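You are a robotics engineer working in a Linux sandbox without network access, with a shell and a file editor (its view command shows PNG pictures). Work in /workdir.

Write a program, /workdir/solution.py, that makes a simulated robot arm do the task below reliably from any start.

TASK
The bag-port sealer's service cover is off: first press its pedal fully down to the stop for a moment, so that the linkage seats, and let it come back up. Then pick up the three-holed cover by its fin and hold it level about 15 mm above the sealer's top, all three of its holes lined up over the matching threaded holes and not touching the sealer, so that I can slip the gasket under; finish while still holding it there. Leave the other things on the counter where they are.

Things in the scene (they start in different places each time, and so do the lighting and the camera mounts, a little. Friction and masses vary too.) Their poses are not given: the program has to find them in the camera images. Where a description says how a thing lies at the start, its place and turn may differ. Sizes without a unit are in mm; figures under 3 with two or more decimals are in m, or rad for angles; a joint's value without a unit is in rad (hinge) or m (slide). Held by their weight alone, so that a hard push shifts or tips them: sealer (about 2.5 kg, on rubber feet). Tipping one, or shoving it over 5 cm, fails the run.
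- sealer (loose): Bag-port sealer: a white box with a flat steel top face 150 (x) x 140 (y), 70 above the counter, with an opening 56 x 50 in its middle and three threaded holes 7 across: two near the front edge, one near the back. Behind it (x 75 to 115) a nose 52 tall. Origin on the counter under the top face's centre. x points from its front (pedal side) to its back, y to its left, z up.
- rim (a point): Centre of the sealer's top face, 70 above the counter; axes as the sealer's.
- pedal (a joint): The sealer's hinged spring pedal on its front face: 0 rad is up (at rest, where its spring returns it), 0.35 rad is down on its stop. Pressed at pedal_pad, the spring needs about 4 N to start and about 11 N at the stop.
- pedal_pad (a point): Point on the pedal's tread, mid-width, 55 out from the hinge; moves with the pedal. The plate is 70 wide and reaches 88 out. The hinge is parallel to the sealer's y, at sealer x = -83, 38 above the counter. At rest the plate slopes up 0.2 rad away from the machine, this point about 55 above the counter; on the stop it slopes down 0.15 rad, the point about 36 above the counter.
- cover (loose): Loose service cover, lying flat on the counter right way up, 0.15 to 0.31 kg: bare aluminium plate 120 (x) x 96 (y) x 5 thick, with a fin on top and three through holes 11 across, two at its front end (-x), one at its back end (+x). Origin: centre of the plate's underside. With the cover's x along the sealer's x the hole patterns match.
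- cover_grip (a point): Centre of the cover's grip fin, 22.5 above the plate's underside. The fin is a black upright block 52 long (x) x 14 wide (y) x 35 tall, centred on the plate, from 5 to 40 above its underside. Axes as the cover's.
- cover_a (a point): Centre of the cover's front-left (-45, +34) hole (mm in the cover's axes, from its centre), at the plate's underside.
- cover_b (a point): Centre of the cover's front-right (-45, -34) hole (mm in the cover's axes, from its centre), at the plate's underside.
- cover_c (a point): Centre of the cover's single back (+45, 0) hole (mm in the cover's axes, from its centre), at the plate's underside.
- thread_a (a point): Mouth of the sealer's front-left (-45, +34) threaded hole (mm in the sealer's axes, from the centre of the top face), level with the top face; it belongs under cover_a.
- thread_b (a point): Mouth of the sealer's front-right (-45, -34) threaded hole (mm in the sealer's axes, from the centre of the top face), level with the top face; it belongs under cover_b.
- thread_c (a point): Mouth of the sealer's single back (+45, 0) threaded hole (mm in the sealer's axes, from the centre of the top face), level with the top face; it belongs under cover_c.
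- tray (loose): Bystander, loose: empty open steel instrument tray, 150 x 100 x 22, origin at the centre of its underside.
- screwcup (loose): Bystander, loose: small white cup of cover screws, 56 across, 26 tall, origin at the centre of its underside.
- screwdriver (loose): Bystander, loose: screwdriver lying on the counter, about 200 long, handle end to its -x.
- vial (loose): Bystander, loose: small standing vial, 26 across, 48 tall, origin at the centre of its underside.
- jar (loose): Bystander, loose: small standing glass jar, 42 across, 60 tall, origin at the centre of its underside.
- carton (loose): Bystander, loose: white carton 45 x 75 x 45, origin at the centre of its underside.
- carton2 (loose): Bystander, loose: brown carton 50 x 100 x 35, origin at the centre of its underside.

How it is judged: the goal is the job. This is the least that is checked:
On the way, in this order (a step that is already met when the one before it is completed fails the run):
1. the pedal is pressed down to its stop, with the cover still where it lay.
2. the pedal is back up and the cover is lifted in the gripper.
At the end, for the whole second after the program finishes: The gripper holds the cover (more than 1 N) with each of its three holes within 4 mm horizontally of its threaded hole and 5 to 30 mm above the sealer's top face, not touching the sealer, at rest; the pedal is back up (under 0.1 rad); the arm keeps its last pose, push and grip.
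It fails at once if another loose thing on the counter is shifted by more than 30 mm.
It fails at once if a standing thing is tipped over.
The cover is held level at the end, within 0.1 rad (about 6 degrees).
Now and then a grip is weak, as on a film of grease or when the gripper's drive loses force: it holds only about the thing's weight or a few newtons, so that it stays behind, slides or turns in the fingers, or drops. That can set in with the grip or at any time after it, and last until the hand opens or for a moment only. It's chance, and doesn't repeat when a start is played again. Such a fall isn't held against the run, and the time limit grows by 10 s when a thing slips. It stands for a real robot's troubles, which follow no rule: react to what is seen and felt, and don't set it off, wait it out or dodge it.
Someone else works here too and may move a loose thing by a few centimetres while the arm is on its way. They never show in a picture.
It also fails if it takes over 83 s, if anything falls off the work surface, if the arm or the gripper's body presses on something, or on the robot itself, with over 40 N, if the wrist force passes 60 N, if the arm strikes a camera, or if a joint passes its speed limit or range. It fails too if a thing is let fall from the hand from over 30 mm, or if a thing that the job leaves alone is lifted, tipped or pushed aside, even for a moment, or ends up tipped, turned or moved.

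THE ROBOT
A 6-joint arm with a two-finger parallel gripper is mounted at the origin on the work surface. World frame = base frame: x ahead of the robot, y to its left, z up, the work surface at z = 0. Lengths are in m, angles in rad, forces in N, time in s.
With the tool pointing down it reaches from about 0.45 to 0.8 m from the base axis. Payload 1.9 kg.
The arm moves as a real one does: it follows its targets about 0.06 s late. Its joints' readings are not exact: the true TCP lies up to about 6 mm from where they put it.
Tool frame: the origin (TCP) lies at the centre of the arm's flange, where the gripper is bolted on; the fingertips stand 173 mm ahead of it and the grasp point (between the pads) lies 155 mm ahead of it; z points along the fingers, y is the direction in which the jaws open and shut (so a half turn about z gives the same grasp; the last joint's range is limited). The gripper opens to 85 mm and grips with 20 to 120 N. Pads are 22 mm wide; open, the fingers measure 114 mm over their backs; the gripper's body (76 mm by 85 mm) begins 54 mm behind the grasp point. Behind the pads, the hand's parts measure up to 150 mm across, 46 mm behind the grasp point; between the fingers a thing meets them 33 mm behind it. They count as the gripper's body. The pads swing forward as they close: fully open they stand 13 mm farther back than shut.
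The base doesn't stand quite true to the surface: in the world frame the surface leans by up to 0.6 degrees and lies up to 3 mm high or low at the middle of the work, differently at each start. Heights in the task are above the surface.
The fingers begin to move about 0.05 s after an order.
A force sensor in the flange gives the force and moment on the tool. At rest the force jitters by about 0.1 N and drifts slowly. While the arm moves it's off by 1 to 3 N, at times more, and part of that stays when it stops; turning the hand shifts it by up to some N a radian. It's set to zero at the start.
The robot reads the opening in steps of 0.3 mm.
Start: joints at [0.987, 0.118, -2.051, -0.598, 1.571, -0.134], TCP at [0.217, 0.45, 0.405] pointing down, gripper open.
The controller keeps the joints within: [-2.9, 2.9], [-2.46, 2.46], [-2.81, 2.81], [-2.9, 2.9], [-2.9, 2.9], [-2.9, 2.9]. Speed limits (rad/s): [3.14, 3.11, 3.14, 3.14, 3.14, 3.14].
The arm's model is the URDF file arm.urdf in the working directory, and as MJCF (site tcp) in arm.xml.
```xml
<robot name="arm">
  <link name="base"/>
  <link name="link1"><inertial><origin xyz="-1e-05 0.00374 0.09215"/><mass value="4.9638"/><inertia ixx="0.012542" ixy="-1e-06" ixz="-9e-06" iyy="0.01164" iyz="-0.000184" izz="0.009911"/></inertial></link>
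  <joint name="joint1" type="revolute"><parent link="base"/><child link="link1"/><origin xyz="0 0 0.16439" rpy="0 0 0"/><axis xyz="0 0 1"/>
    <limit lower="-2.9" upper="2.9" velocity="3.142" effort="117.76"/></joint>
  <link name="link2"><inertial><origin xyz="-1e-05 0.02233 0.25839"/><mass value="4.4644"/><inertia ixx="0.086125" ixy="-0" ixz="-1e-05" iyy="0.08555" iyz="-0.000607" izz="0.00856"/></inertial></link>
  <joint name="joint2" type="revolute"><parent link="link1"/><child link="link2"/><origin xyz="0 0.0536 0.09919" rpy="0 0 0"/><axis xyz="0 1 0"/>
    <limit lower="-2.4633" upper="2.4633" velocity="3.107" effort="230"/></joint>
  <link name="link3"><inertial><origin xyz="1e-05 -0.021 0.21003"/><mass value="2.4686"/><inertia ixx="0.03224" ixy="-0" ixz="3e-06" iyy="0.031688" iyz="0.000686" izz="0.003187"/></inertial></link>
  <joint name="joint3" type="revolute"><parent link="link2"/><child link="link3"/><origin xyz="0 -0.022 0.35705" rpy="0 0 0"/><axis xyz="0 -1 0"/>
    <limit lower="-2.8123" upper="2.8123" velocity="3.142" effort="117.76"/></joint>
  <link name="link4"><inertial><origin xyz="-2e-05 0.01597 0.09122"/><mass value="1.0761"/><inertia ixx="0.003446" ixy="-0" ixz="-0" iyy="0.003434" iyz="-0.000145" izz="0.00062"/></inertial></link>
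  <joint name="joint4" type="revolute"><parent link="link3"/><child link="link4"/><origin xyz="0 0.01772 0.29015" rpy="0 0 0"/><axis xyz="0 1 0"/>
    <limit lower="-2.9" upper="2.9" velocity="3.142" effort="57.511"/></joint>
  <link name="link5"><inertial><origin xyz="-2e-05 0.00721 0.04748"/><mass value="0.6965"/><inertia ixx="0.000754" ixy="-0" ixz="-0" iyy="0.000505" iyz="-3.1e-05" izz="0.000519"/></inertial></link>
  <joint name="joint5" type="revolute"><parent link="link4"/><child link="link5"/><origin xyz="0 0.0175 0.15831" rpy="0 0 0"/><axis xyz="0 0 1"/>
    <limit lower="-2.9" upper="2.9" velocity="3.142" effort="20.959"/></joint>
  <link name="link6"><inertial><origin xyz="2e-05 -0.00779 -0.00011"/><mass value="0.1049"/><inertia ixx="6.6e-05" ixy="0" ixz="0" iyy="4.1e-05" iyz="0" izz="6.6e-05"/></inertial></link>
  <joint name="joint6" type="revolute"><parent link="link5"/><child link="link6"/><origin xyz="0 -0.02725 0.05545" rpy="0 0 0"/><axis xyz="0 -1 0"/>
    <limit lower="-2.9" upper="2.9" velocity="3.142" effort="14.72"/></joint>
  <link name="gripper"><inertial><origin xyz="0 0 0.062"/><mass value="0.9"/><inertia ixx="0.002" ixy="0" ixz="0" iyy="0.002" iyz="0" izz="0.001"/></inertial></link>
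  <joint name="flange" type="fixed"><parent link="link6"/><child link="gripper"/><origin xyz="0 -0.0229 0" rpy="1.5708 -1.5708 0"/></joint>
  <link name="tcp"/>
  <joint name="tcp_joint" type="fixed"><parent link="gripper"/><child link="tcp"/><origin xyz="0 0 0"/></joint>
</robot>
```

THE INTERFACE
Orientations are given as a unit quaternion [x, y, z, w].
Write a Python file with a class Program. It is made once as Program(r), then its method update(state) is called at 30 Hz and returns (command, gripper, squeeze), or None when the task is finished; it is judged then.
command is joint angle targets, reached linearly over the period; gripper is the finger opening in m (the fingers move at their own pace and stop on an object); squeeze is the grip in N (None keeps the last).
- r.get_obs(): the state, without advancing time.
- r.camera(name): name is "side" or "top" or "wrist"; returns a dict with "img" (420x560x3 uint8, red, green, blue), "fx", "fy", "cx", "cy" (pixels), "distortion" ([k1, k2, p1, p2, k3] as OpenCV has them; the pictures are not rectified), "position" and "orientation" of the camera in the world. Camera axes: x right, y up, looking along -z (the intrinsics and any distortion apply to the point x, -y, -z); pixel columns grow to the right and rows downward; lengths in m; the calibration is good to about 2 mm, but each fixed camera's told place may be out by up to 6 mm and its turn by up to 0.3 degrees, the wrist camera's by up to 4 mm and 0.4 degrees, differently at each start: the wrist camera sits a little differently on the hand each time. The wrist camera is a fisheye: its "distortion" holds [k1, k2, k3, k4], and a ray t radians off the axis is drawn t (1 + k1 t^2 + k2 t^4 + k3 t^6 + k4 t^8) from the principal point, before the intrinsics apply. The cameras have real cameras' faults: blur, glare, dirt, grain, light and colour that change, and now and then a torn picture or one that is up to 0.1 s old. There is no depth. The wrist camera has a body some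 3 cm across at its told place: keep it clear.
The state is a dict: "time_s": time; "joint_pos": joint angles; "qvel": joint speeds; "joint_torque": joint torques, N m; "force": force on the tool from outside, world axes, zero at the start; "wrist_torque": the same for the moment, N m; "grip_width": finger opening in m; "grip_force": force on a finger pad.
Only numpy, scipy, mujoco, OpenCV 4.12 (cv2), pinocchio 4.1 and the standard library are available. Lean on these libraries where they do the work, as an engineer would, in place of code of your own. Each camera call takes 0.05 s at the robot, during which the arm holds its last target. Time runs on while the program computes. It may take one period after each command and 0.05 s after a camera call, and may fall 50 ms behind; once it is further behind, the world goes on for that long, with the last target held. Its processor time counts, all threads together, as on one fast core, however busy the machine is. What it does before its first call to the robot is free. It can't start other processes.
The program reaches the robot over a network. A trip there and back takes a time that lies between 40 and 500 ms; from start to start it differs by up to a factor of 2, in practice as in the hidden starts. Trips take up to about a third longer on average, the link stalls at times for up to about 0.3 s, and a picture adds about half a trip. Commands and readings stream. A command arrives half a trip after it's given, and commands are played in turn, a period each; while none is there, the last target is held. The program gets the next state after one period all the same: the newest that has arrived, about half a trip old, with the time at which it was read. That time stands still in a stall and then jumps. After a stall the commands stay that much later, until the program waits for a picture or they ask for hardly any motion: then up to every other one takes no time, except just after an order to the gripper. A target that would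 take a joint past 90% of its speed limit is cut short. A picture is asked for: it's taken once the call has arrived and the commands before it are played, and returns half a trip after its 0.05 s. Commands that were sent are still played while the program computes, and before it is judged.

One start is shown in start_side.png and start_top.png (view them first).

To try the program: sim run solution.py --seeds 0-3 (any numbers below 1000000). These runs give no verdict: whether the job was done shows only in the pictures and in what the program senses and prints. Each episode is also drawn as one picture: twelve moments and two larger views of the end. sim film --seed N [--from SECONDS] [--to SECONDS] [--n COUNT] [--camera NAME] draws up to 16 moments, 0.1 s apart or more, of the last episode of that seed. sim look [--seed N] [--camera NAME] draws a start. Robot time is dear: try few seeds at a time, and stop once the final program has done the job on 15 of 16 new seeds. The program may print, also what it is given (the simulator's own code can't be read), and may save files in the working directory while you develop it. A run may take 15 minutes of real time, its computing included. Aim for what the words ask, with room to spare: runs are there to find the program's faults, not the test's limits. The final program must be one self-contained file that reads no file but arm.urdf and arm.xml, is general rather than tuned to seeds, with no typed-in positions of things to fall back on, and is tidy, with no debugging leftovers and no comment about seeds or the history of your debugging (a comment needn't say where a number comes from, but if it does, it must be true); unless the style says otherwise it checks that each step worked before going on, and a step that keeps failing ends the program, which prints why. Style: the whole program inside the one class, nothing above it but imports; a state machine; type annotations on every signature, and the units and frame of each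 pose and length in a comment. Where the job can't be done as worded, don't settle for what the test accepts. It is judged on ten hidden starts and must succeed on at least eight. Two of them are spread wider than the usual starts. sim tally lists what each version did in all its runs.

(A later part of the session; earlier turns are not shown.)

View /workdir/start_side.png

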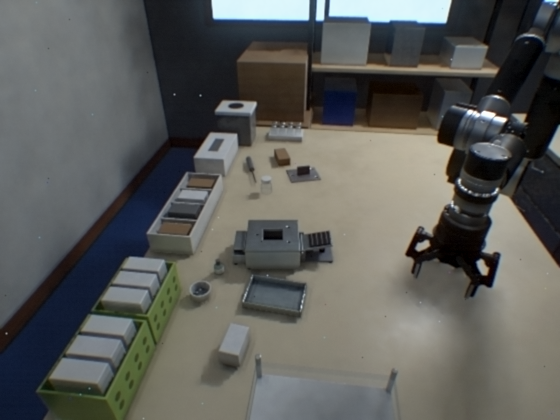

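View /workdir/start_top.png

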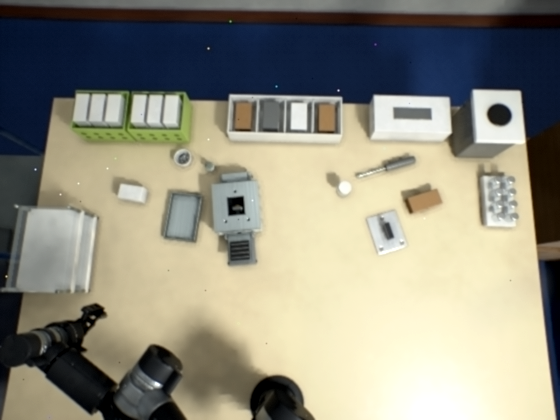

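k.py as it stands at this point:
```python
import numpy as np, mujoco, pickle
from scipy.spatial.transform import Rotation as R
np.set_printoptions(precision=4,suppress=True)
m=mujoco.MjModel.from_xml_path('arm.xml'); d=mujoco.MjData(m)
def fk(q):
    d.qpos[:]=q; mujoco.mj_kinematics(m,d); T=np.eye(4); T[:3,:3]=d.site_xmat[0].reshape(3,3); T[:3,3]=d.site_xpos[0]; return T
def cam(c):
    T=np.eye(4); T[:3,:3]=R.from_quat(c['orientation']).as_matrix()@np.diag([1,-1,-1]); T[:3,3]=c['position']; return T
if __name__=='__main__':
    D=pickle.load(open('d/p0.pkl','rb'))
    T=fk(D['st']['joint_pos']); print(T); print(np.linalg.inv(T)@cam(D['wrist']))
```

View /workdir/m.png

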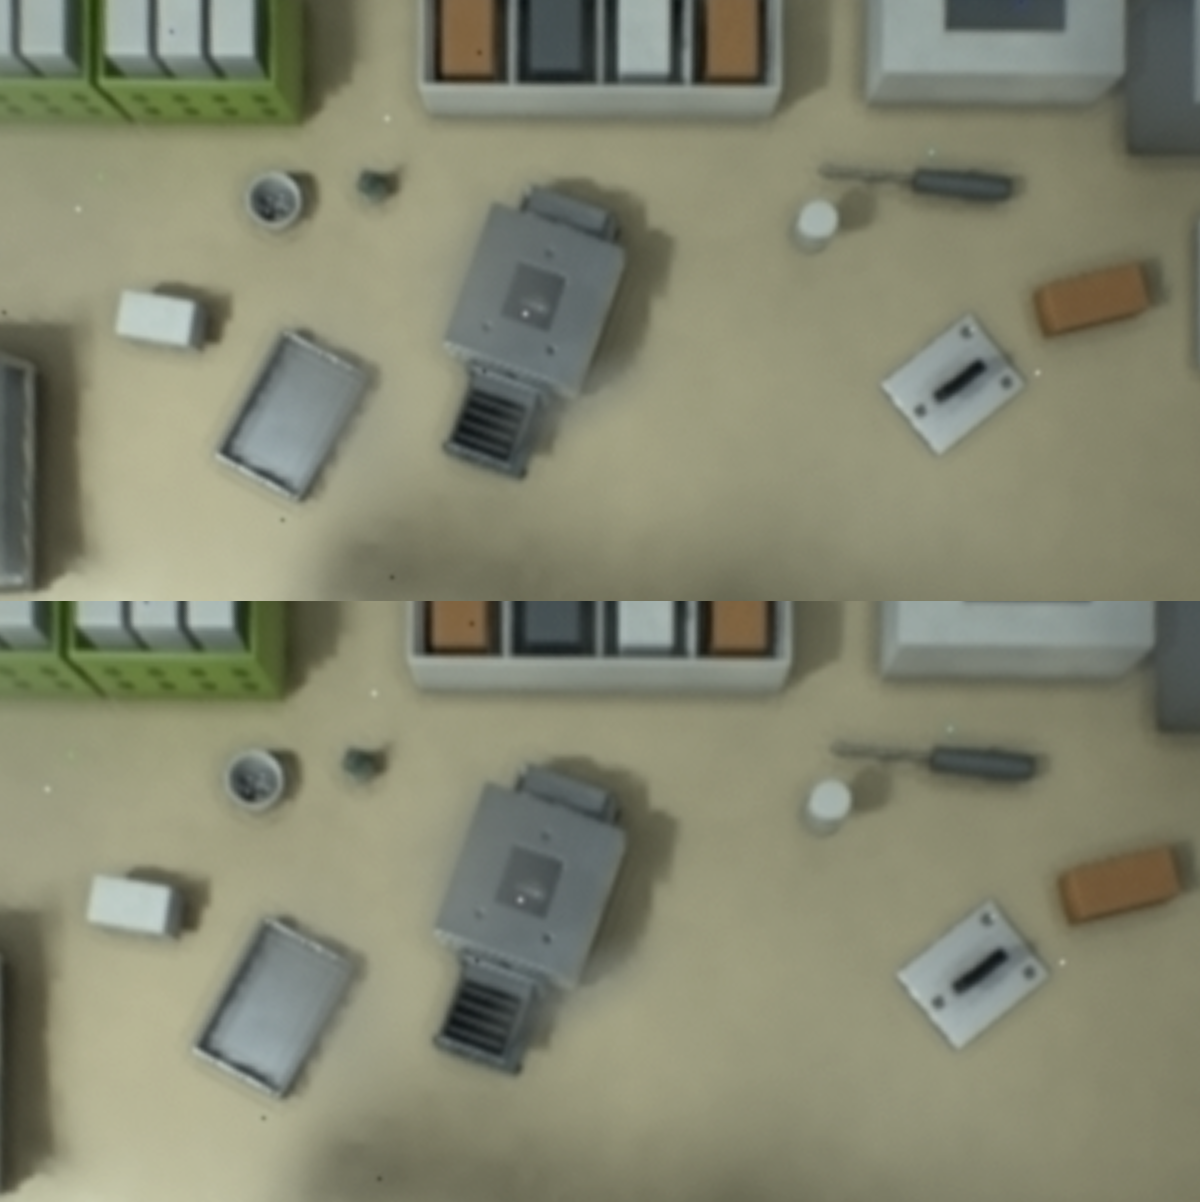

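```bash
cd /workdir; cat > probe2.py <<'E'
import numpy as np, pickle, mujoco
from scipy.spatial.transform import Rotation as R
class Program:
    def __init__(s,r):
        s.r=r; s.m=mujoco.MjModel.from_xml_path('arm.xml'); s.d=mujoco.MjData(s.m); s.g=s.run(); s.w=0.085; s.D=[]; s.log=[]
    def fk(s,q):
        s.d.qpos[:]=q; mujoco.mj_kinematics(s.m,s.d); mujoco.mj_comPos(s.m,s.d); return s.d.site_xpos[0].copy(), s.d.site_xmat[0].reshape(3,3).copy()
    def ik(s,p,yaw):
        Rt=R.from_euler('xz',[np.pi,yaw]).as_matrix(); a=np.arctan2(p[1],p[0])-0.11
        q=np.array([a,0.5,-1.9,-0.83,1.571,(a-yaw+np.pi)%(2*np.pi)-np.pi]); J=np.zeros((6,6))
        for i in range(30):
            x,M=s.fk(q); mujoco.mj_jacSite(s.m,s.d,J[:3],J[3:],0)
            q=q+np.linalg.solve(J,np.r_[p-x,R.from_matrix(Rt@M.T).as_rotvec()])*0.7
        return q
    def go(s,p,yaw):
        q1=s.ik(np.array(p)+[0,0,0.173],yaw); q0=s.q; print(q1.round(2)); q1=np.clip(q1,-2.85,2.85)
        n=int(30*max(0.8,np.abs(q1-q0).max()*1.3))
        for i in range(1,n+1):
            u=i/n; s.q=q0+(q1-q0)*(10*u**3-15*u**4+6*u**5); yield
        for i in range(12): yield
    def snap(s,c='wrist'):
        x=s.r.camera(c); x['st']=s.r.get_obs(); x['name']=c; x['q']=s.q; s.D.append(x)
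    def run(s):
        s.q=np.array(s.st['joint_pos']); y=-0.35; S=np.array([0.603,0.066]); e=np.array([np.cos(y),np.sin(y)])
        yield from s.go([*(S-0.06*e),0.17],y); s.snap(); s.snap()
        s.w=0.0
        yield from s.go([*(S-0.07*e),0.12],y); s.snap()
        yield from s.go([*(S-0.138*e),0.10],y); s.snap()
        yield from s.go([*(S),0.12],y); s.snap(); s.w=0.05
        y=2.25; S=np.array([0.525,-0.373]); e=np.array([np.cos(y),np.sin(y)])
        yield from s.go([*(S-0.04*e),0.13],y); s.snap()
        yield from s.go([*(S),0.065],y); s.snap(); s.snap('top'); s.snap('side')
        pickle.dump((s.D,s.log),open('d/p2.pkl','wb'))
    def update(s,st):
        s.st=st
        try: next(s.g)
        except StopIteration: return None
        s.log.append((st,s.q))
        return s.q,s.w,None
E
sim run probe2.py --seeds 0; python -c "
import cv2,numpy as np,pickle
D,_=pickle.load(open('d/p2.pkl','rb'))
I=[x['img'][...,::-1] for x in D]
cv2.imwrite('m.png',np.vstack([np.hstack(I[0:3]),np.hstack(I[3:6]),np.hstack(I[6:9])]))"
```

View /workdir/m.png

```text
seed 0: ran (14.52 s)
  peaks (forces smoothed over 0.04 s; joint_speed as a share of its limit): {'wrist_N': 2.79, 'joint_speed': 0.46}
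  printed:
    [ 0.04  0.37 -1.98 -0.78  1.57  0.39]
    [ 0.04  0.47 -2.07 -0.97  1.57  0.39]
    [ 0.1   0.43 -2.29 -1.15  1.57  0.45]
    [-0.    0.59 -1.83 -0.85  1.57  0.35]
    [-0.73  0.72 -1.51 -0.66  1.57 -2.98]
    [-0.72  0.78 -1.71 -0.92  1.57 -2.97]
seed 0 drawn, picture: /workdir/pics/film_2_0.png
1 run
```

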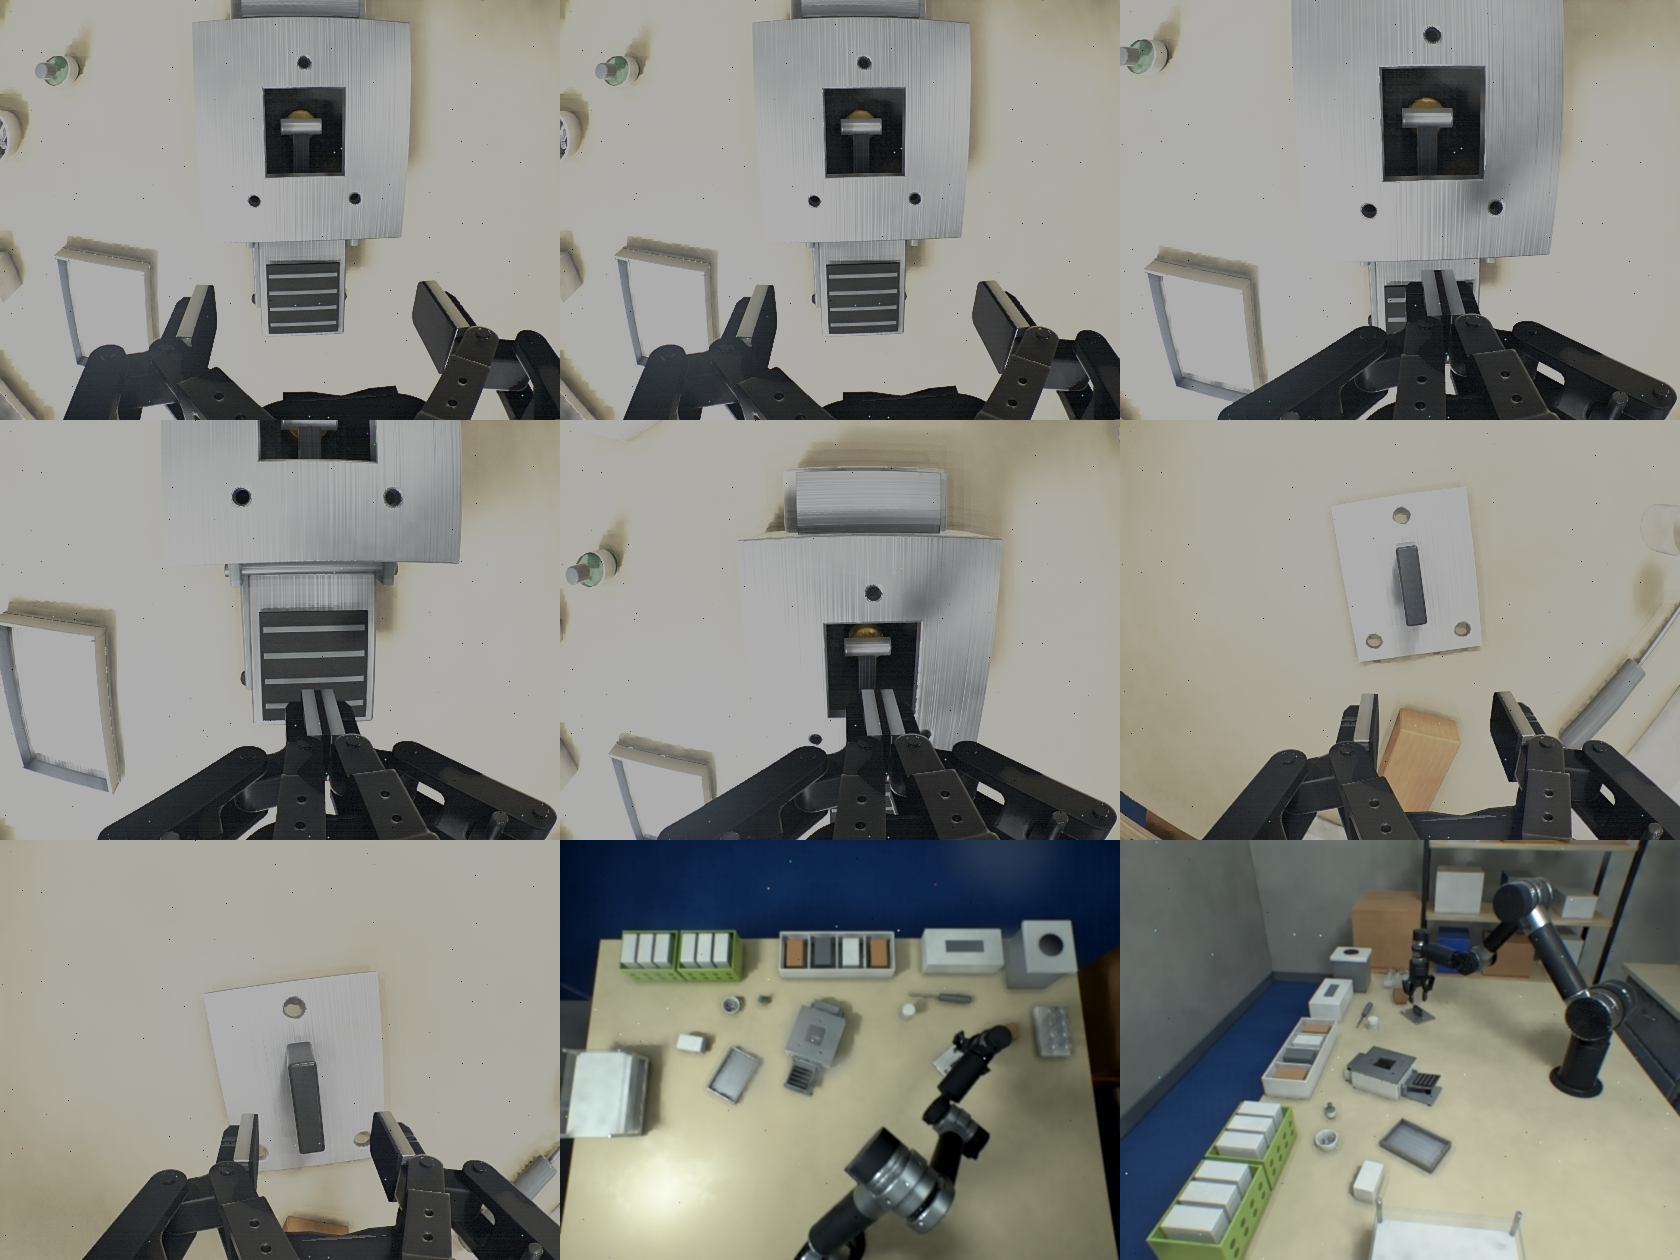

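```bash
cd /workdir; python -c "
import cv2,numpy as np,pickle
D,_=pickle.load(open('d/p2.pkl','rb'))
rows=[]
for i,(x,y) in [(0,(170,0)),(6,(170,100))]:
  im=D[i]['img'][y:y+260,x:x+260]; L=cv2.cvtColor(im,cv2.COLOR_RGB2LAB)
  b=np.clip((L[...,2].astype(float)-128)*8+128,0,255).astype('u1')
  l=np.clip((L[...,0].astype(float)-170)*4+128,0,255).astype('u1')
  rows.append(cv2.resize(np.hstack([im[...,::-1],cv2.merge([l]*3),cv2.merge([b]*3)]),None,fx=2.4,fy=2.4,interpolation=cv2.INTER_CUBIC))
cv2.imwrite('m.png',np.vstack(rows))"
python -c "
from k import *
D,log=pickle.load(open('d/p2.pkl','rb'))
for x in D[:7]:
  T=fk(x['st']['joint_pos']); print((np.linalg.inv(T)@cam(x))[:3].ravel(), (x['st']['joint_pos']-x['q'])*1000, x['st']['force'],x['st']['grip_width'],x['st']['grip_force'])
"
```

View /workdir/m.png

```text
[-0.0012 -0.9478 -0.3189  0.0812  1.     -0.0009 -0.0011 -0.0137  0.0008
 -0.3189  0.9478  0.0312] [-1.1946 -0.4208 -0.0818  0.2269 -0.0272 -0.0927] [ 7.0864 -9.0022 -0.1355] 0.08509 0.0
[-0.0019 -0.9478 -0.3188  0.0814  1.     -0.0016 -0.0013 -0.0133  0.0008
 -0.3188  0.9478  0.0311] [-0.5112 -0.4232 -0.0269  0.0805  0.0151 -0.0315] [ 7.2037 -8.8317 -0.3749] 0.08509 0.0
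[-0.0013 -0.9479 -0.3186  0.0813  1.     -0.0009 -0.0013 -0.0137  0.0009
 -0.3186  0.9479  0.031 ] [ 0.0867  1.2738  0.1904 -0.1597 -0.0263  0.0023] [ 7.0883 -9.2396 -0.0152] 0.0 0.0
[-0.0012 -0.9479 -0.3187  0.0812  1.     -0.0009 -0.0012 -0.0137  0.0008
 -0.3187  0.9479  0.0311] [ 0.5018 -0.0863 -1.2361 -0.045  -0.0044  0.0163] [ 7.369  -9.5768 -0.2154] 0.0 0.0
[-0.001  -0.9484 -0.3172  0.0814  1.     -0.0005 -0.0016 -0.014   0.0014
 -0.3172  0.9484  0.0302] [ 0.3259 -0.3925  0.7104 -0.3869  0.0116  0.2656] [ 6.8954 -9.259  -0.3081] 0.0 0.0
[-0.0013 -0.9479 -0.3187  0.0812  1.     -0.001  -0.0012 -0.0137  0.0008
 -0.3187  0.9479  0.0311] [ 0.1231 -0.0314 -0.0319 -0.0063  0.0047 -0.0554] [-8.0656 -2.1039 -0.0022] 0.050038 0.0
[-0.0015 -0.9476 -0.3193  0.0809  1.     -0.0012 -0.0011 -0.0137  0.0006
 -0.3193  0.9476  0.0309] [-0.069   0.942   0.5297  0.2707  0.0022 -0.0246] [-8.2624 -2.6931 -0.0165] 0.050038 0.0
```

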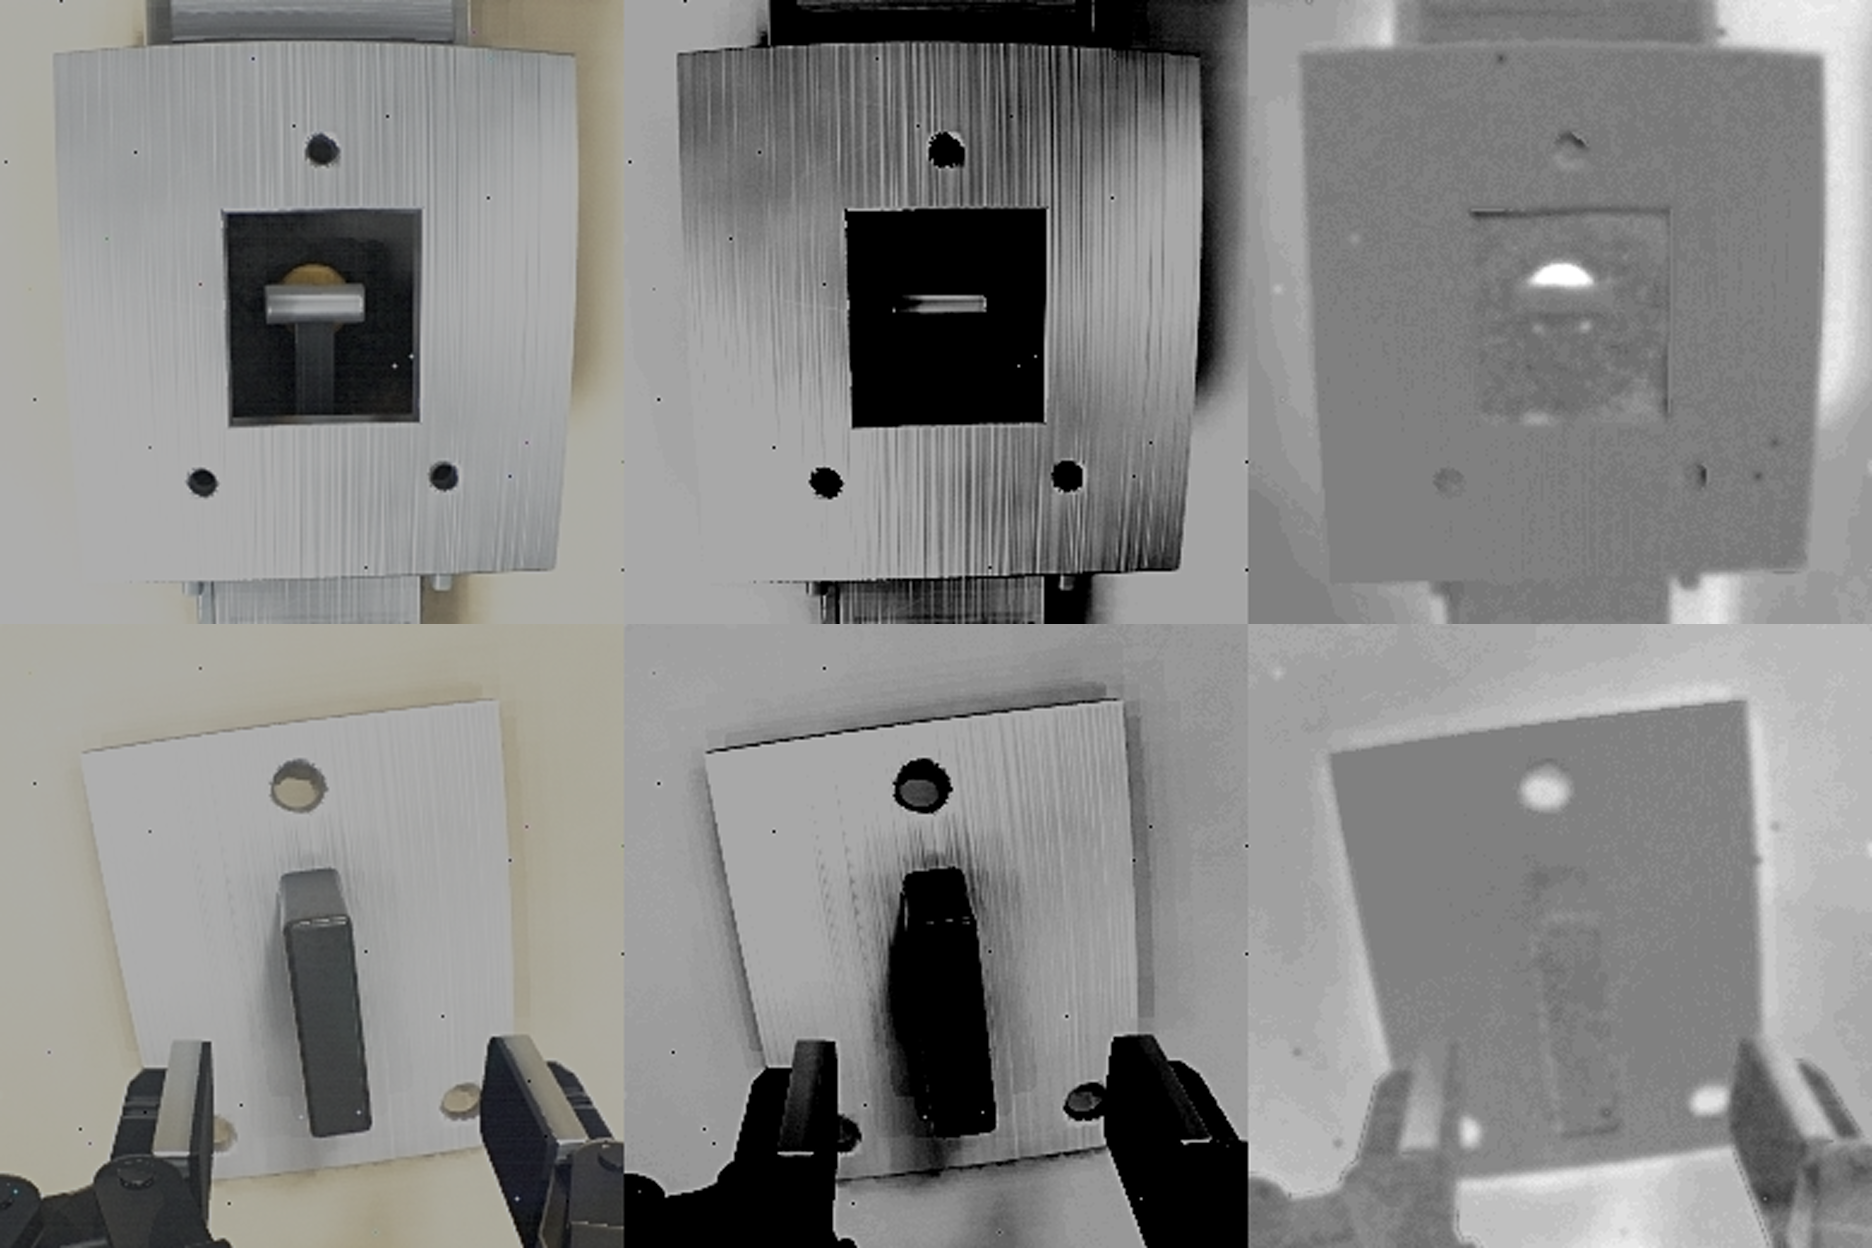

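```bash
cd /workdir; cat > vis.txt <<'E'
    # ------------------------------------------------------------------ geometry

    @staticmethod
    def pose(xyz: ArrayLike = (0, 0, 0), yaw: float = 0.0, pitch: float = 0.0) -> NDArray:
        """Pose at xyz (m), turned by yaw about z and then by pitch about its own y (rad)."""
        pose = np.eye(4)
        pose[:3, :3] = Rotation.from_euler("ZY", [yaw, pitch]).as_matrix()
        pose[:3, 3] = xyz
        return pose

    @staticmethod
    def apply(pose: NDArray, points: NDArray) -> NDArray:
        """Points (m) given in the pose's own frame, expressed in its parent frame."""
        return points @ pose[:3, :3].T + pose[:3, 3]

    @staticmethod
    def yaw_of(pose: NDArray) -> float:
        """Heading of the pose's x axis about its parent's z (rad)."""
        return float(np.arctan2(pose[1, 0], pose[0, 0]))

    @staticmethod
    def tilt_of(pose: NDArray) -> float:
        """Angle between the pose's z axis and its parent's (rad)."""
        return float(np.arccos(np.clip(pose[2, 2], -1, 1)))

    @staticmethod
    def wrap(angle: float) -> float:
        """The same angle within -pi..pi (rad)."""
        return (angle + np.pi) % (2 * np.pi) - np.pi

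    def gap(self, first: NDArray, second: NDArray) -> float:
        """Largest distance (m) between the hole patterns of two poses given in one frame."""
        shift = self.apply(first, self.HOLES) - self.apply(second, self.HOLES)
        return float(np.linalg.norm(shift, axis=1).max())

    # ------------------------------------------------------------------ edge models
    # A model has one row per edge sample, in the thing's own frame: point (m) 0:3, tangent 3:6,
    # normals of the two faces that meet there 6:9 and 9:12 (the same outward direction twice for
    # a flat outline), whether it is dark inside 12, weight 13.

    @staticmethod
    def rectangle(x: tuple[float, float], half_y: float, z: float, dark: bool,
                  weight: float) -> NDArray:
        """Outline of a level rectangle spanning x and +-half_y at height z (m)."""
        corners = np.array([[x[0], -half_y, z], [x[1], -half_y, z],
                            [x[1], half_y, z], [x[0], half_y, z]])
        rows = []
        for start, end in zip(corners, np.roll(corners, -1, axis=0)):
            length = np.linalg.norm(end - start)
            along = (end - start) / length
            out = np.cross(along, [0, 0, 1])
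            for s in np.linspace(0.003, length - 0.003, int(length / 0.004)):
                rows.append([*(start + s * along), *along, *out, *out, dark, weight])
        return np.array(rows)

    def hole_rims(self, radius: float, z: float, dark: bool, weight: float) -> NDArray:
        """Rims of the three holes at height z (m)."""
        rows = []
        for centre, a in itertools.product(self.HOLES, np.arange(12) * np.pi / 6):
            out = np.array([np.cos(a), np.sin(a), 0])
            rows.append([*(centre + radius * out + [0, 0, z]), -out[1], out[0], 0,
                         *out, *out, dark, weight])
        return np.array(rows)

    @staticmethod
    def block(box: NDArray, weight: float) -> NDArray:
        """The twelve edges of a dark block given by its lowest and highest corner (m)."""
        rows, axes = [], np.eye(3)
        for i, side_j, side_k in itertools.product(range(3), (0, 1), (0, 1)):
            j, k = (i + 1) % 3, (i + 2) % 3
            count = int((box[1, i] - box[0, i]) / 0.004)
            for s in np.linspace(box[0, i] + 0.003, box[1, i] - 0.003, count):
                point = s * axes[i] + box[side_j, j] * axes[j] + box[side_k, k] * axes[k]
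                rows.append([*point, *axes[i], *(2 * side_j - 1) * axes[j],
                             *(2 * side_k - 1) * axes[k], True, weight])
        return np.array(rows)

    def tread(self, angle: float) -> NDArray:
        """Outline of the pedal's black tread in the sealer's frame, pressed by angle (rad)."""
        rows = self.rectangle(*self.TREAD, dark=True, weight=0.5)
        hinge = self.pedal_frame(angle)
        rows[:, :12] = (rows[:, :12].reshape(-1, 3) @ hinge[:3, :3].T).reshape(-1, 12)
        rows[:, :3] += hinge[:3, 3]
        return rows

    def pedal_frame(self, angle: float) -> NDArray:
        """Pedal in the sealer's frame (m): origin on the hinge, x outwards along the plate."""
        return self.pose(self.HINGE, np.pi, angle - self.PEDAL_SLOPE)

    # ------------------------------------------------------------------ pictures

    def prepare(self, name: str, shot: dict[str, Any]) -> SimpleNamespace:
        """A camera reading as lightness and yellowness, with its pose in the world (m).

        The pose has OpenCV's axes. Yellowness tells bare metal from the counter where their
        lightness is the same.
        """
        pose = self.pose(shot["position"])
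        pose[:3, :3] = Rotation.from_quat(shot["orientation"]).as_matrix() * [1, -1, -1]
        image = cv2.medianBlur(shot["img"], 3) if name == "wrist" else shot["img"]
        lab = cv2.cvtColor(image.astype(np.float32) / 255, cv2.COLOR_RGB2Lab)
        return SimpleNamespace(
            wrist=name == "wrist", pose=pose, blocks=[],
            image=lab[..., [0, 2]] * np.float32([2.55, 4.0]),
            matrix=np.array([[shot["fx"], 0, shot["cx"]], [0, shot["fy"], shot["cy"]], [0, 0, 1]]),
            distortion=np.asarray(shot["distortion"], float))

    def project(self, view: SimpleNamespace, points: NDArray) -> NDArray:
        """Pixels of world points (m)."""
        local = self.apply(np.linalg.inv(view.pose), points)
        rays = (local[:, :2] / np.maximum(local[:, 2:], 1e-3))[None]
        if view.wrist:
            return cv2.fisheye.distortPoints(rays, view.matrix, view.distortion)[0]
        return cv2.projectPoints(cv2.convertPointsToHomogeneous(rays), np.zeros(3), np.zeros(3),
                                 view.matrix, view.distortion)[0][:, 0]

    def hand_blocks(self, tool: NDArray, opening: float) -> list[tuple[NDArray, NDArray]]:
        """Boxes (world pose, corners in m) around the parts of the hand that hide the scene."""
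        near, far = opening / 2 - 0.004, opening / 2 + 0.018
        boxes = [[[-0.014, near, 0.1], [0.014, far, 0.176]],
                 [[-0.014, -far, 0.1], [0.014, -near, 0.176]],
                 [[-0.05, near, 0.05], [0.019, 0.085, 0.134]],
                 [[-0.05, -0.085, 0.05], [0.019, -near, 0.134]],
                 [[-0.05, -0.05, 0.0], [0.034, 0.05, 0.085]]]
        return [(tool, np.array(box)) for box in boxes]

    def visible(self, view: SimpleNamespace, model: NDArray, pose: NDArray) -> NDArray:
        """The rows of a model that can be seen when the thing has this world pose."""
        eye = self.apply(np.linalg.inv(pose), view.pose[:3, 3])
        sight = eye - model[:, :3]
        keep = ((model[:, 6:9] == model[:, 9:12]).all(1)
                | ((sight * model[:, 6:9]).sum(1) * (sight * model[:, 9:12]).sum(1) < 0))
        points = self.apply(pose, model[:, :3])
        pixels = self.project(view, points)
        keep &= ((pixels > 4) & (pixels < np.array(view.image.shape[1::-1]) - 5)).all(1)
        own = [(pose, self.FIN + [[5e-4], [-5e-4]])] if model is self.cover_model else []
        for frame, box in view.blocks + own:
            inverse = np.linalg.inv(frame)
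            start = self.apply(inverse, view.pose[:3, 3])
            cuts = (box[:, None] - start) / (self.apply(inverse, points) - start + 1e-12)
            enter, leave = cuts.min(0).max(1), cuts.max(0).min(1)
            keep &= (enter > leave) | (enter > 1) | (leave < 0)
        return model[keep]

    def search(self, view: SimpleNamespace, model: NDArray, guess: NDArray, face: float,
               reach: tuple[float, float], turns: NDArray, step: float,
               count: int) -> list[NDArray]:
        """Best world poses of a model within reach (m, world x and y) of a guess.

        The picture is redrawn on the level plane `face` (m) above the guess at `step` m a pixel,
        and the model, turned by each of `turns` (rad), is slid over its oriented edges.
        """
        margin = int(0.2 / step)
        half = [int(r / step) for r in reach]
        centre = guess[:3, 3] + [0, 0, face]
        size = np.array(half) + margin
        knots = np.stack(np.meshgrid(*[np.linspace(-n, n, 41) * step for n in size], [0.0],
                                     indexing="ij"), -1).reshape(-1, 3)
        knots = self.project(view, centre + knots).reshape(41, 41, 2).astype(np.float32)
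        lookup = cv2.warpAffine(knots, np.diag([size[1] / 20, size[0] / 20, 1])[:2],
                                tuple(2 * size[::-1] + 1), borderMode=cv2.BORDER_REPLICATE)
        eye = view.pose[:3, 3]
        blur = max(0.5, 0.5 * step * view.matrix[0, 0] / np.linalg.norm(eye - centre))
        flat = cv2.remap(cv2.GaussianBlur(view.image, (0, 0), blur), lookup, None,
                         cv2.INTER_LINEAR, borderMode=cv2.BORDER_REPLICATE)
        along_x = cv2.Sobel(flat, cv2.CV_32F, 0, 1, scale=1 / 8)
        along_y = cv2.Sobel(flat, cv2.CV_32F, 1, 0, scale=1 / 8)
        maps = {}
        for k in range(8):
            c, s = float(np.cos(k * np.pi / 8)), float(np.sin(k * np.pi / 8))
            across, side = c * along_x + s * along_y, c * along_y - s * along_x
            side = 2 * cv2.magnitude(side[..., 0], side[..., 1]) + 4
            either = cv2.magnitude(across[..., 0], across[..., 1])
            for key, strength in (((k, 0), either), ((k, 1), np.maximum(across[..., 0], 0)),
                                  ((k + 8, 1), np.maximum(-across[..., 0], 0))):
                maps[key] = cv2.GaussianBlur(strength / (strength + side), (3, 3), 0.7)
            maps[k + 8, 0] = maps[k, 0]
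        found = []
        clear = SimpleNamespace(**{**vars(view), "blocks": []})
        for turn in turns:
            pose = self.pose(yaw=turn) @ guess
            pose[:3, 3] = guess[:3, 3]
            rows = self.visible(clear, model, pose)[::2]
            points = self.apply(pose, rows[:, :3])
            points = eye + (points - eye) * (centre[2] - eye[2]) / (points[:, 2:] - eye[2])
            cells = np.rint((points - centre)[:, :2] / step).astype(int) + margin
            out = (rows[:, 6:9] + rows[:, 9:12]) @ pose[:3, :3].T
            normal = np.cross(rows[:, 3:6] @ pose[:3, :3].T, points - eye)
            normal *= np.sign((normal * out).sum(1))[:, None]
            bins = np.rint(np.arctan2(normal[:, 1], normal[:, 0]) * 8 / np.pi).astype(int) % 16
            score = np.zeros((2 * half[0] + 1, 2 * half[1] + 1), np.float32)
            for (i, j), k, row in zip(np.clip(cells, 0, 2 * margin), bins, rows):
                window = maps[k, int(row[12])][i:i + score.shape[0], j:j + score.shape[1]]
                cv2.scaleAdd(window, row[13], score, score)
            for _ in range(2):
                _, best, _, (j, i) = cv2.minMaxLoc(score)
                shift = self.pose([(i - half[0]) * step, (j - half[1]) * step, 0])
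                found.append((best / max(rows[:, 13].sum(), 1.0), shift @ pose))
                cv2.circle(score, (j, i), int(0.04 / step), 0, -1)
        poses = []
        for _, pose in sorted(found, key=lambda item: -item[0]):
            if all(self.gap(pose, other) > 0.025 for other in poses):
                poses.append(pose)
            if len(poses) == count:
                break
        return poses

    def edges(self, view: SimpleNamespace, rows: NDArray, pose: NDArray,
              radius: float) -> tuple[NDArray, NDArray, NDArray, NDArray]:
        """Look across each model edge for the picture's edge, `radius` pixels either way.

        Returns the edge's pixel, its normal, its offset (pixels) and its clearness (0..1).
        """
        pixels, ahead, outside = (
            self.project(view, self.apply(pose, rows[:, :3] + 5e-4 * direction))
            for direction in (0, rows[:, 3:6], rows[:, 6:9] + rows[:, 9:12]))
        along = (ahead - pixels) / np.linalg.norm(ahead - pixels, axis=1, keepdims=True)
        normal = along[:, ::-1] * [1, -1]
        normal *= np.where((normal * (outside - pixels)).sum(1) < 0, -1, 1)[:, None]
        offsets = np.arange(-radius - 1, radius + 1.01, 0.5)
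        line = pixels[:, None] + offsets[:, None] * normal[:, None]
        profile = np.mean([cv2.remap(view.image, (line + s * along[:, None]).astype(np.float32),
                                     None, cv2.INTER_LINEAR, borderMode=cv2.BORDER_REPLICATE)
                           for s in (-1, 0, 1)], axis=0)
        slope = (profile[:, 4:] - profile[:, :-4]) / 2
        offsets = offsets[2:-2]
        strength = np.where(rows[:, 12:13] > 0, np.maximum(slope[..., 0], 0),
                            np.linalg.norm(slope, axis=2))
        peaks = (strength[:, 1:-1] >= strength[:, :-2]) & (strength[:, 1:-1] > strength[:, 2:])
        merit = peaks * strength[:, 1:-1] * np.exp(-(offsets[1:-1] / radius) ** 2)
        index = merit.argmax(1) + 1
        before, at, after = (strength[np.arange(len(rows)), index + k] for k in (-1, 0, 1))
        offset = offsets[index] + np.clip(
            0.25 * (after - before) / np.maximum(2 * at - before - after, 1e-6), -0.25, 0.25)
        clearness = np.clip((at - 1.5) / 3.5, 0, 1) * (merit.max(1) > 0)
        return pixels + offset[:, None] * normal, normal, offset, clearness

    def support(self, view: SimpleNamespace, model: NDArray, pose: NDArray) -> float:
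        """Share (0..1) of a model's visible edges that the picture shows at this world pose."""
        rows = self.visible(view, model, pose)
        if len(rows) < 20:
            return 0.0
        _, _, offset, clearness = self.edges(view, rows, pose, 4 if view.wrist else 2.5)
        return float(np.average(clearness * np.exp(-(offset / 1.5) ** 2), weights=rows[:, 13]))

    def fit(self, view: SimpleNamespace, model: NDArray, guess: NDArray, radii: tuple[float, ...],
            tilt: float, height: float) -> tuple[float, NDArray]:
        """Refine a world pose on the picture's edges; returns its support and the pose.

        `radii` are the search widths of the rounds (pixels); `tilt` (rad) and `height` (m) say
        how far the guess may be off in those respects.
        """
        prior = 1 / np.array([1.0, 1.0, height, tilt, tilt, 10.0])

        def moved(x: NDArray) -> NDArray:
            pose = self.pose(guess[:3, 3] + x[:3])
            pose[:3, :3] = cv2.Rodrigues(x[3:])[0] @ guess[:3, :3]
            return pose

        def errors(x: NDArray) -> NDArray:
            pixels = self.project(view, self.apply(moved(x), rows[:, :3]))
            return ((pixels - targets) * normal).sum(1)

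        x = np.zeros(6)
        for radius in radii:
            rows = self.visible(view, model, moved(x))
            if len(rows) < 20:
                return 0.0, guess
            targets, normal, _, clearness = self.edges(view, rows, moved(x), radius)
            error = errors(x)
            jacobian = np.stack([(errors(x + 1e-5 * e) - error) / 1e-5 for e in np.eye(6)], 1)
            change = np.zeros(6)
            for _ in range(6):
                misfit = (error + jacobian @ change) / (0.25 * radius)
                weight = 0.25 * clearness * rows[:, 13] / (1 + misfit ** 2)
                change = -np.linalg.solve(jacobian.T * weight @ jacobian + np.diag(prior ** 2),
                                          jacobian.T @ (weight * error) + prior ** 2 * x)
            x = x + change
        return self.support(view, model, moved(x)), moved(x)
E
cat > head0.txt <<'E'
import itertools
from types import SimpleNamespace
from typing import Any
import cv2, numpy as np
from numpy.typing import ArrayLike, NDArray
from scipy.spatial.transform import Rotation
class Program:
    HOLES=np.array([[-.045,.034,0],[-.045,-.034,0],[.045,0,0]])
    FIN=np.array([[-.026,-.007,.005],[.026,.007,.04]])
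    HINGE=(-.083,0,.038); PEDAL_SLOPE=.2; TREAD=((.024,.086),.031,.005)
    def __init__(self):
        self.sealer_model=np.vstack([self.rectangle((-.075,.075),.07,.07,False,1),self.rectangle((-.028,.028),.025,.07,True,1),self.hole_rims(.0035,.07,True,1.5)])
        self.cover_model=np.vstack([self.rectangle((-.06,.06),.048,.005,False,1),self.hole_rims(.0055,.005,False,1.5),self.block(self.FIN,.7)])
E
cat head0.txt vis.txt > v0.py; cat > t0.py <<'E'
from k import *
import cv2,time
from v0 import Program
p=Program()
D,_=pickle.load(open('d/p2.pkl','rb')); D0=pickle.load(open('d/p0.pkl','rb'))
def draw(v,x,items,s=2):
    im=cv2.resize(x['img'][...,::-1],None,fx=s,fy=s,interpolation=cv2.INTER_CUBIC)
    for m,T in items:
        for u in p.project(v,p.apply(T,p.visible(v,m,T)[:,:3])): cv2.circle(im,tuple(np.rint((u+.5)*s-.5).astype(int)),1,(0,0,255),-1)
    return im
def desc(s,T): return f'{s:.2f} {T[:3,3]*1000} yaw {p.yaw_of(T):.4f} n {T[:2,2]}'
if __name__=='__main__':
  G={}
  for nm in ['side','top']:
    v=p.prepare(nm,D0[nm])
    for k,m,f in [('s',np.vstack([p.sealer_model,p.tread(0)]),.07),('c',p.cover_model,.005)]:
        t=time.time(); C=p.search(v,m,p.pose([.6,0,0]),f,(.2,.52),np.arange(60)*np.pi/30,.003,6); t1=time.time()
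        F=[p.fit(v,m,T,(4,3,2.5),.003,.003) for T in C]; print(nm,k,t1-t,time.time()-t1)
        for a in F: print('  ',desc(*a))
        G[k]=max(F,key=lambda a:a[0])[1]
  I=[]
  for i in [0,1,2,3,4,5,6]:
    x=D[i]; v=p.prepare('wrist',x); v.blocks=p.hand_blocks(fk(x['st']['joint_pos']),x['st']['grip_width'])
    k,m,f=('s',p.sealer_model,.07) if i<5 else ('c',p.cover_model,.005)
    t=time.time(); C=p.search(v,m,G[k],f,(.07,.07),np.arange(-8,9)*.06,.002,3); t1=time.time()
    F=[p.fit(v,m,T,(10,6,4,3,3),.01,.01) for T in C]; print(i,t1-t,time.time()-t1,[round(a[0],2) for a in F],desc(*F[0]))
    I.append(draw(v,x,[(m,F[0][1])]+([(p.tread(0),F[0][1])] if i<5 else [])))
  cv2.imwrite('m.png',np.vstack([np.hstack([I[0],I[3]]),np.hstack([I[4],I[6]])]))
E
python t0.py
```

View /workdir/m.png

```text
side s 0.18003058433532715 0.13684844970703125
   0.84 [595.7798  72.8218   0.6908] yaw -0.3265 n [0.0003 0.0004]
   0.61 [595.8687  74.1383   1.0372] yaw 2.8126 n [0.0003 0.0007]
   0.49 [594.0535  73.2442  -0.1288] yaw -1.8677 n [-0.0007 -0.0006]
   0.47 [593.3931  73.3034  -0.28  ] yaw 1.2638 n [-0.0006 -0.0007]
   0.38 [495.4837 394.9178   1.2832] yaw -2.0741 n [-0.0002  0.0002]
   0.38 [494.8372 395.8546   1.7788] yaw 1.0739 n [-0.0002  0.0004]
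side c 0.11403131484985352 0.11574912071228027
   0.81 [ 521.3984 -357.8711    0.367 ] yaw 2.2690 n [0.     0.0002]
   0.73 [ 521.0866 -357.0619    0.4149] yaw -0.8763 n [0.0001 0.0003]
   0.49 [464.3289 318.9887   0.8045] yaw 2.6399 n [0.0002 0.0004]
   0.49 [496.8292 300.7075   0.6984] yaw 2.6276 n [0.0001 0.0003]
   0.52 [496.9045 300.5062   0.6666] yaw -0.5097 n [0.0001 0.0003]
   0.48 [464.2538 318.792    0.5852] yaw -0.4817 n [0.0001 0.0003]
top s 0.1609334945678711 0.12976789474487305
   0.83 [603.8304  66.8057   0.9259] yaw -0.3555 n [-0.0002 -0.0001]
   0.58 [603.6785  66.5025   1.4632] yaw 2.7933 n [-0.0002 -0.0001]
   0.46 [606.066   64.5786  -0.2508] yaw 1.2543 n [-0.0001  0.0002]
   0.46 [606.1705  64.4683  -0.222 ] yaw -1.8815 n [-0.0001  0.0002]
   0.35 [502.1028 325.4572   0.0944] yaw -0.5047 n [0. 0.]
   0.40 [506.8041 103.44    -0.0579] yaw 2.7707 n [ 0. -0.]
top c 0.12447857856750488 0.1175384521484375
   0.96 [ 526.6255 -372.8058   -0.5996] yaw 2.2507 n [ 0.0001 -0.0001]
   0.73 [ 526.4028 -372.7084   -0.567 ] yaw -0.8932 n [ 0.0001 -0.0001]
   0.53 [493.5599 108.6156  -0.3792] yaw -0.3108 n [0. 0.]
   0.58 [496.6542 103.1824   0.0174] yaw 1.2233 n [ 0.0001 -0.    ]
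   0.51 [492.6254 108.4321  -0.3271] yaw 2.8126 n [0. 0.]
   0.57 [497.7019 105.2215   0.1447] yaw -1.9035 n [ 0.0001 -0.0001]
0 0.04211759567260742 0.12669825553894043 [0.73, 0.31, 0.14] 0.73 [597.4999  65.3724   8.2009] yaw -0.3330 n [-0.0029 -0.0011]
1 0.04477238655090332 0.1268317699432373 [0.74, 0.31, 0.15] 0.74 [597.4453  65.3502   8.2198] yaw -0.3326 n [-0.0019  0.    ]
2 0.045641422271728516 0.12543368339538574 [0.61, 0.37, 0.23] 0.61 [597.7625  65.2637   8.4774] yaw -0.3319 n [-0.0015 -0.0035]
3 0.03462815284729004 0.10796785354614258 [0.67, 0.34, 0.49] 0.67 [597.6076  65.6731   7.8241] yaw -0.3296 n [-0.0011  0.0005]
4 0.04828310012817383 0.11805486679077148 [0.67, 0.31, 0.31] 0.67 [598.0746  64.3695   8.831 ] yaw -0.3302 n [-0.0017 -0.0011]
Traceback (most recent call last):
  File "/workdir/t0.py", line 27, in <module>
    I.append(draw(v,x,[(m,F[0][1])]+([(p.tread(0),F[0][1])] if i<5 else [])))
             ~~~~^^^^^^^^^^^^^^^^^^^^^^^^^^^^^^^^^^^^^^^^^^^^^^^^^^^^^^^^^^^
  File "/workdir/t0.py", line 9, in draw
    for u in p.project(v,p.apply(T,p.visible(v,m,T)[:,:3])): cv2.circle(im,tuple(np.rint((u+.5)*s-.5).astype(int)),1,(0,0,255),-1)
             ~~~~~~~~~^^^^^^^^^^^^^^^^^^^^^^^^^^^^^^^^^^^^^
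  File "/workdir/v0.py", line 126, in project
    return cv2.fisheye.distortPoints(rays, view.matrix, view.distortion)[0]
           ~~~~~~~~~~~~~~~~~~~~~~~~~~~~~~~~~~~~~~~~~~~~~~~~~~~~~~~~~~~~~^^^
TypeError: 'NoneType' object is not subscriptable
```

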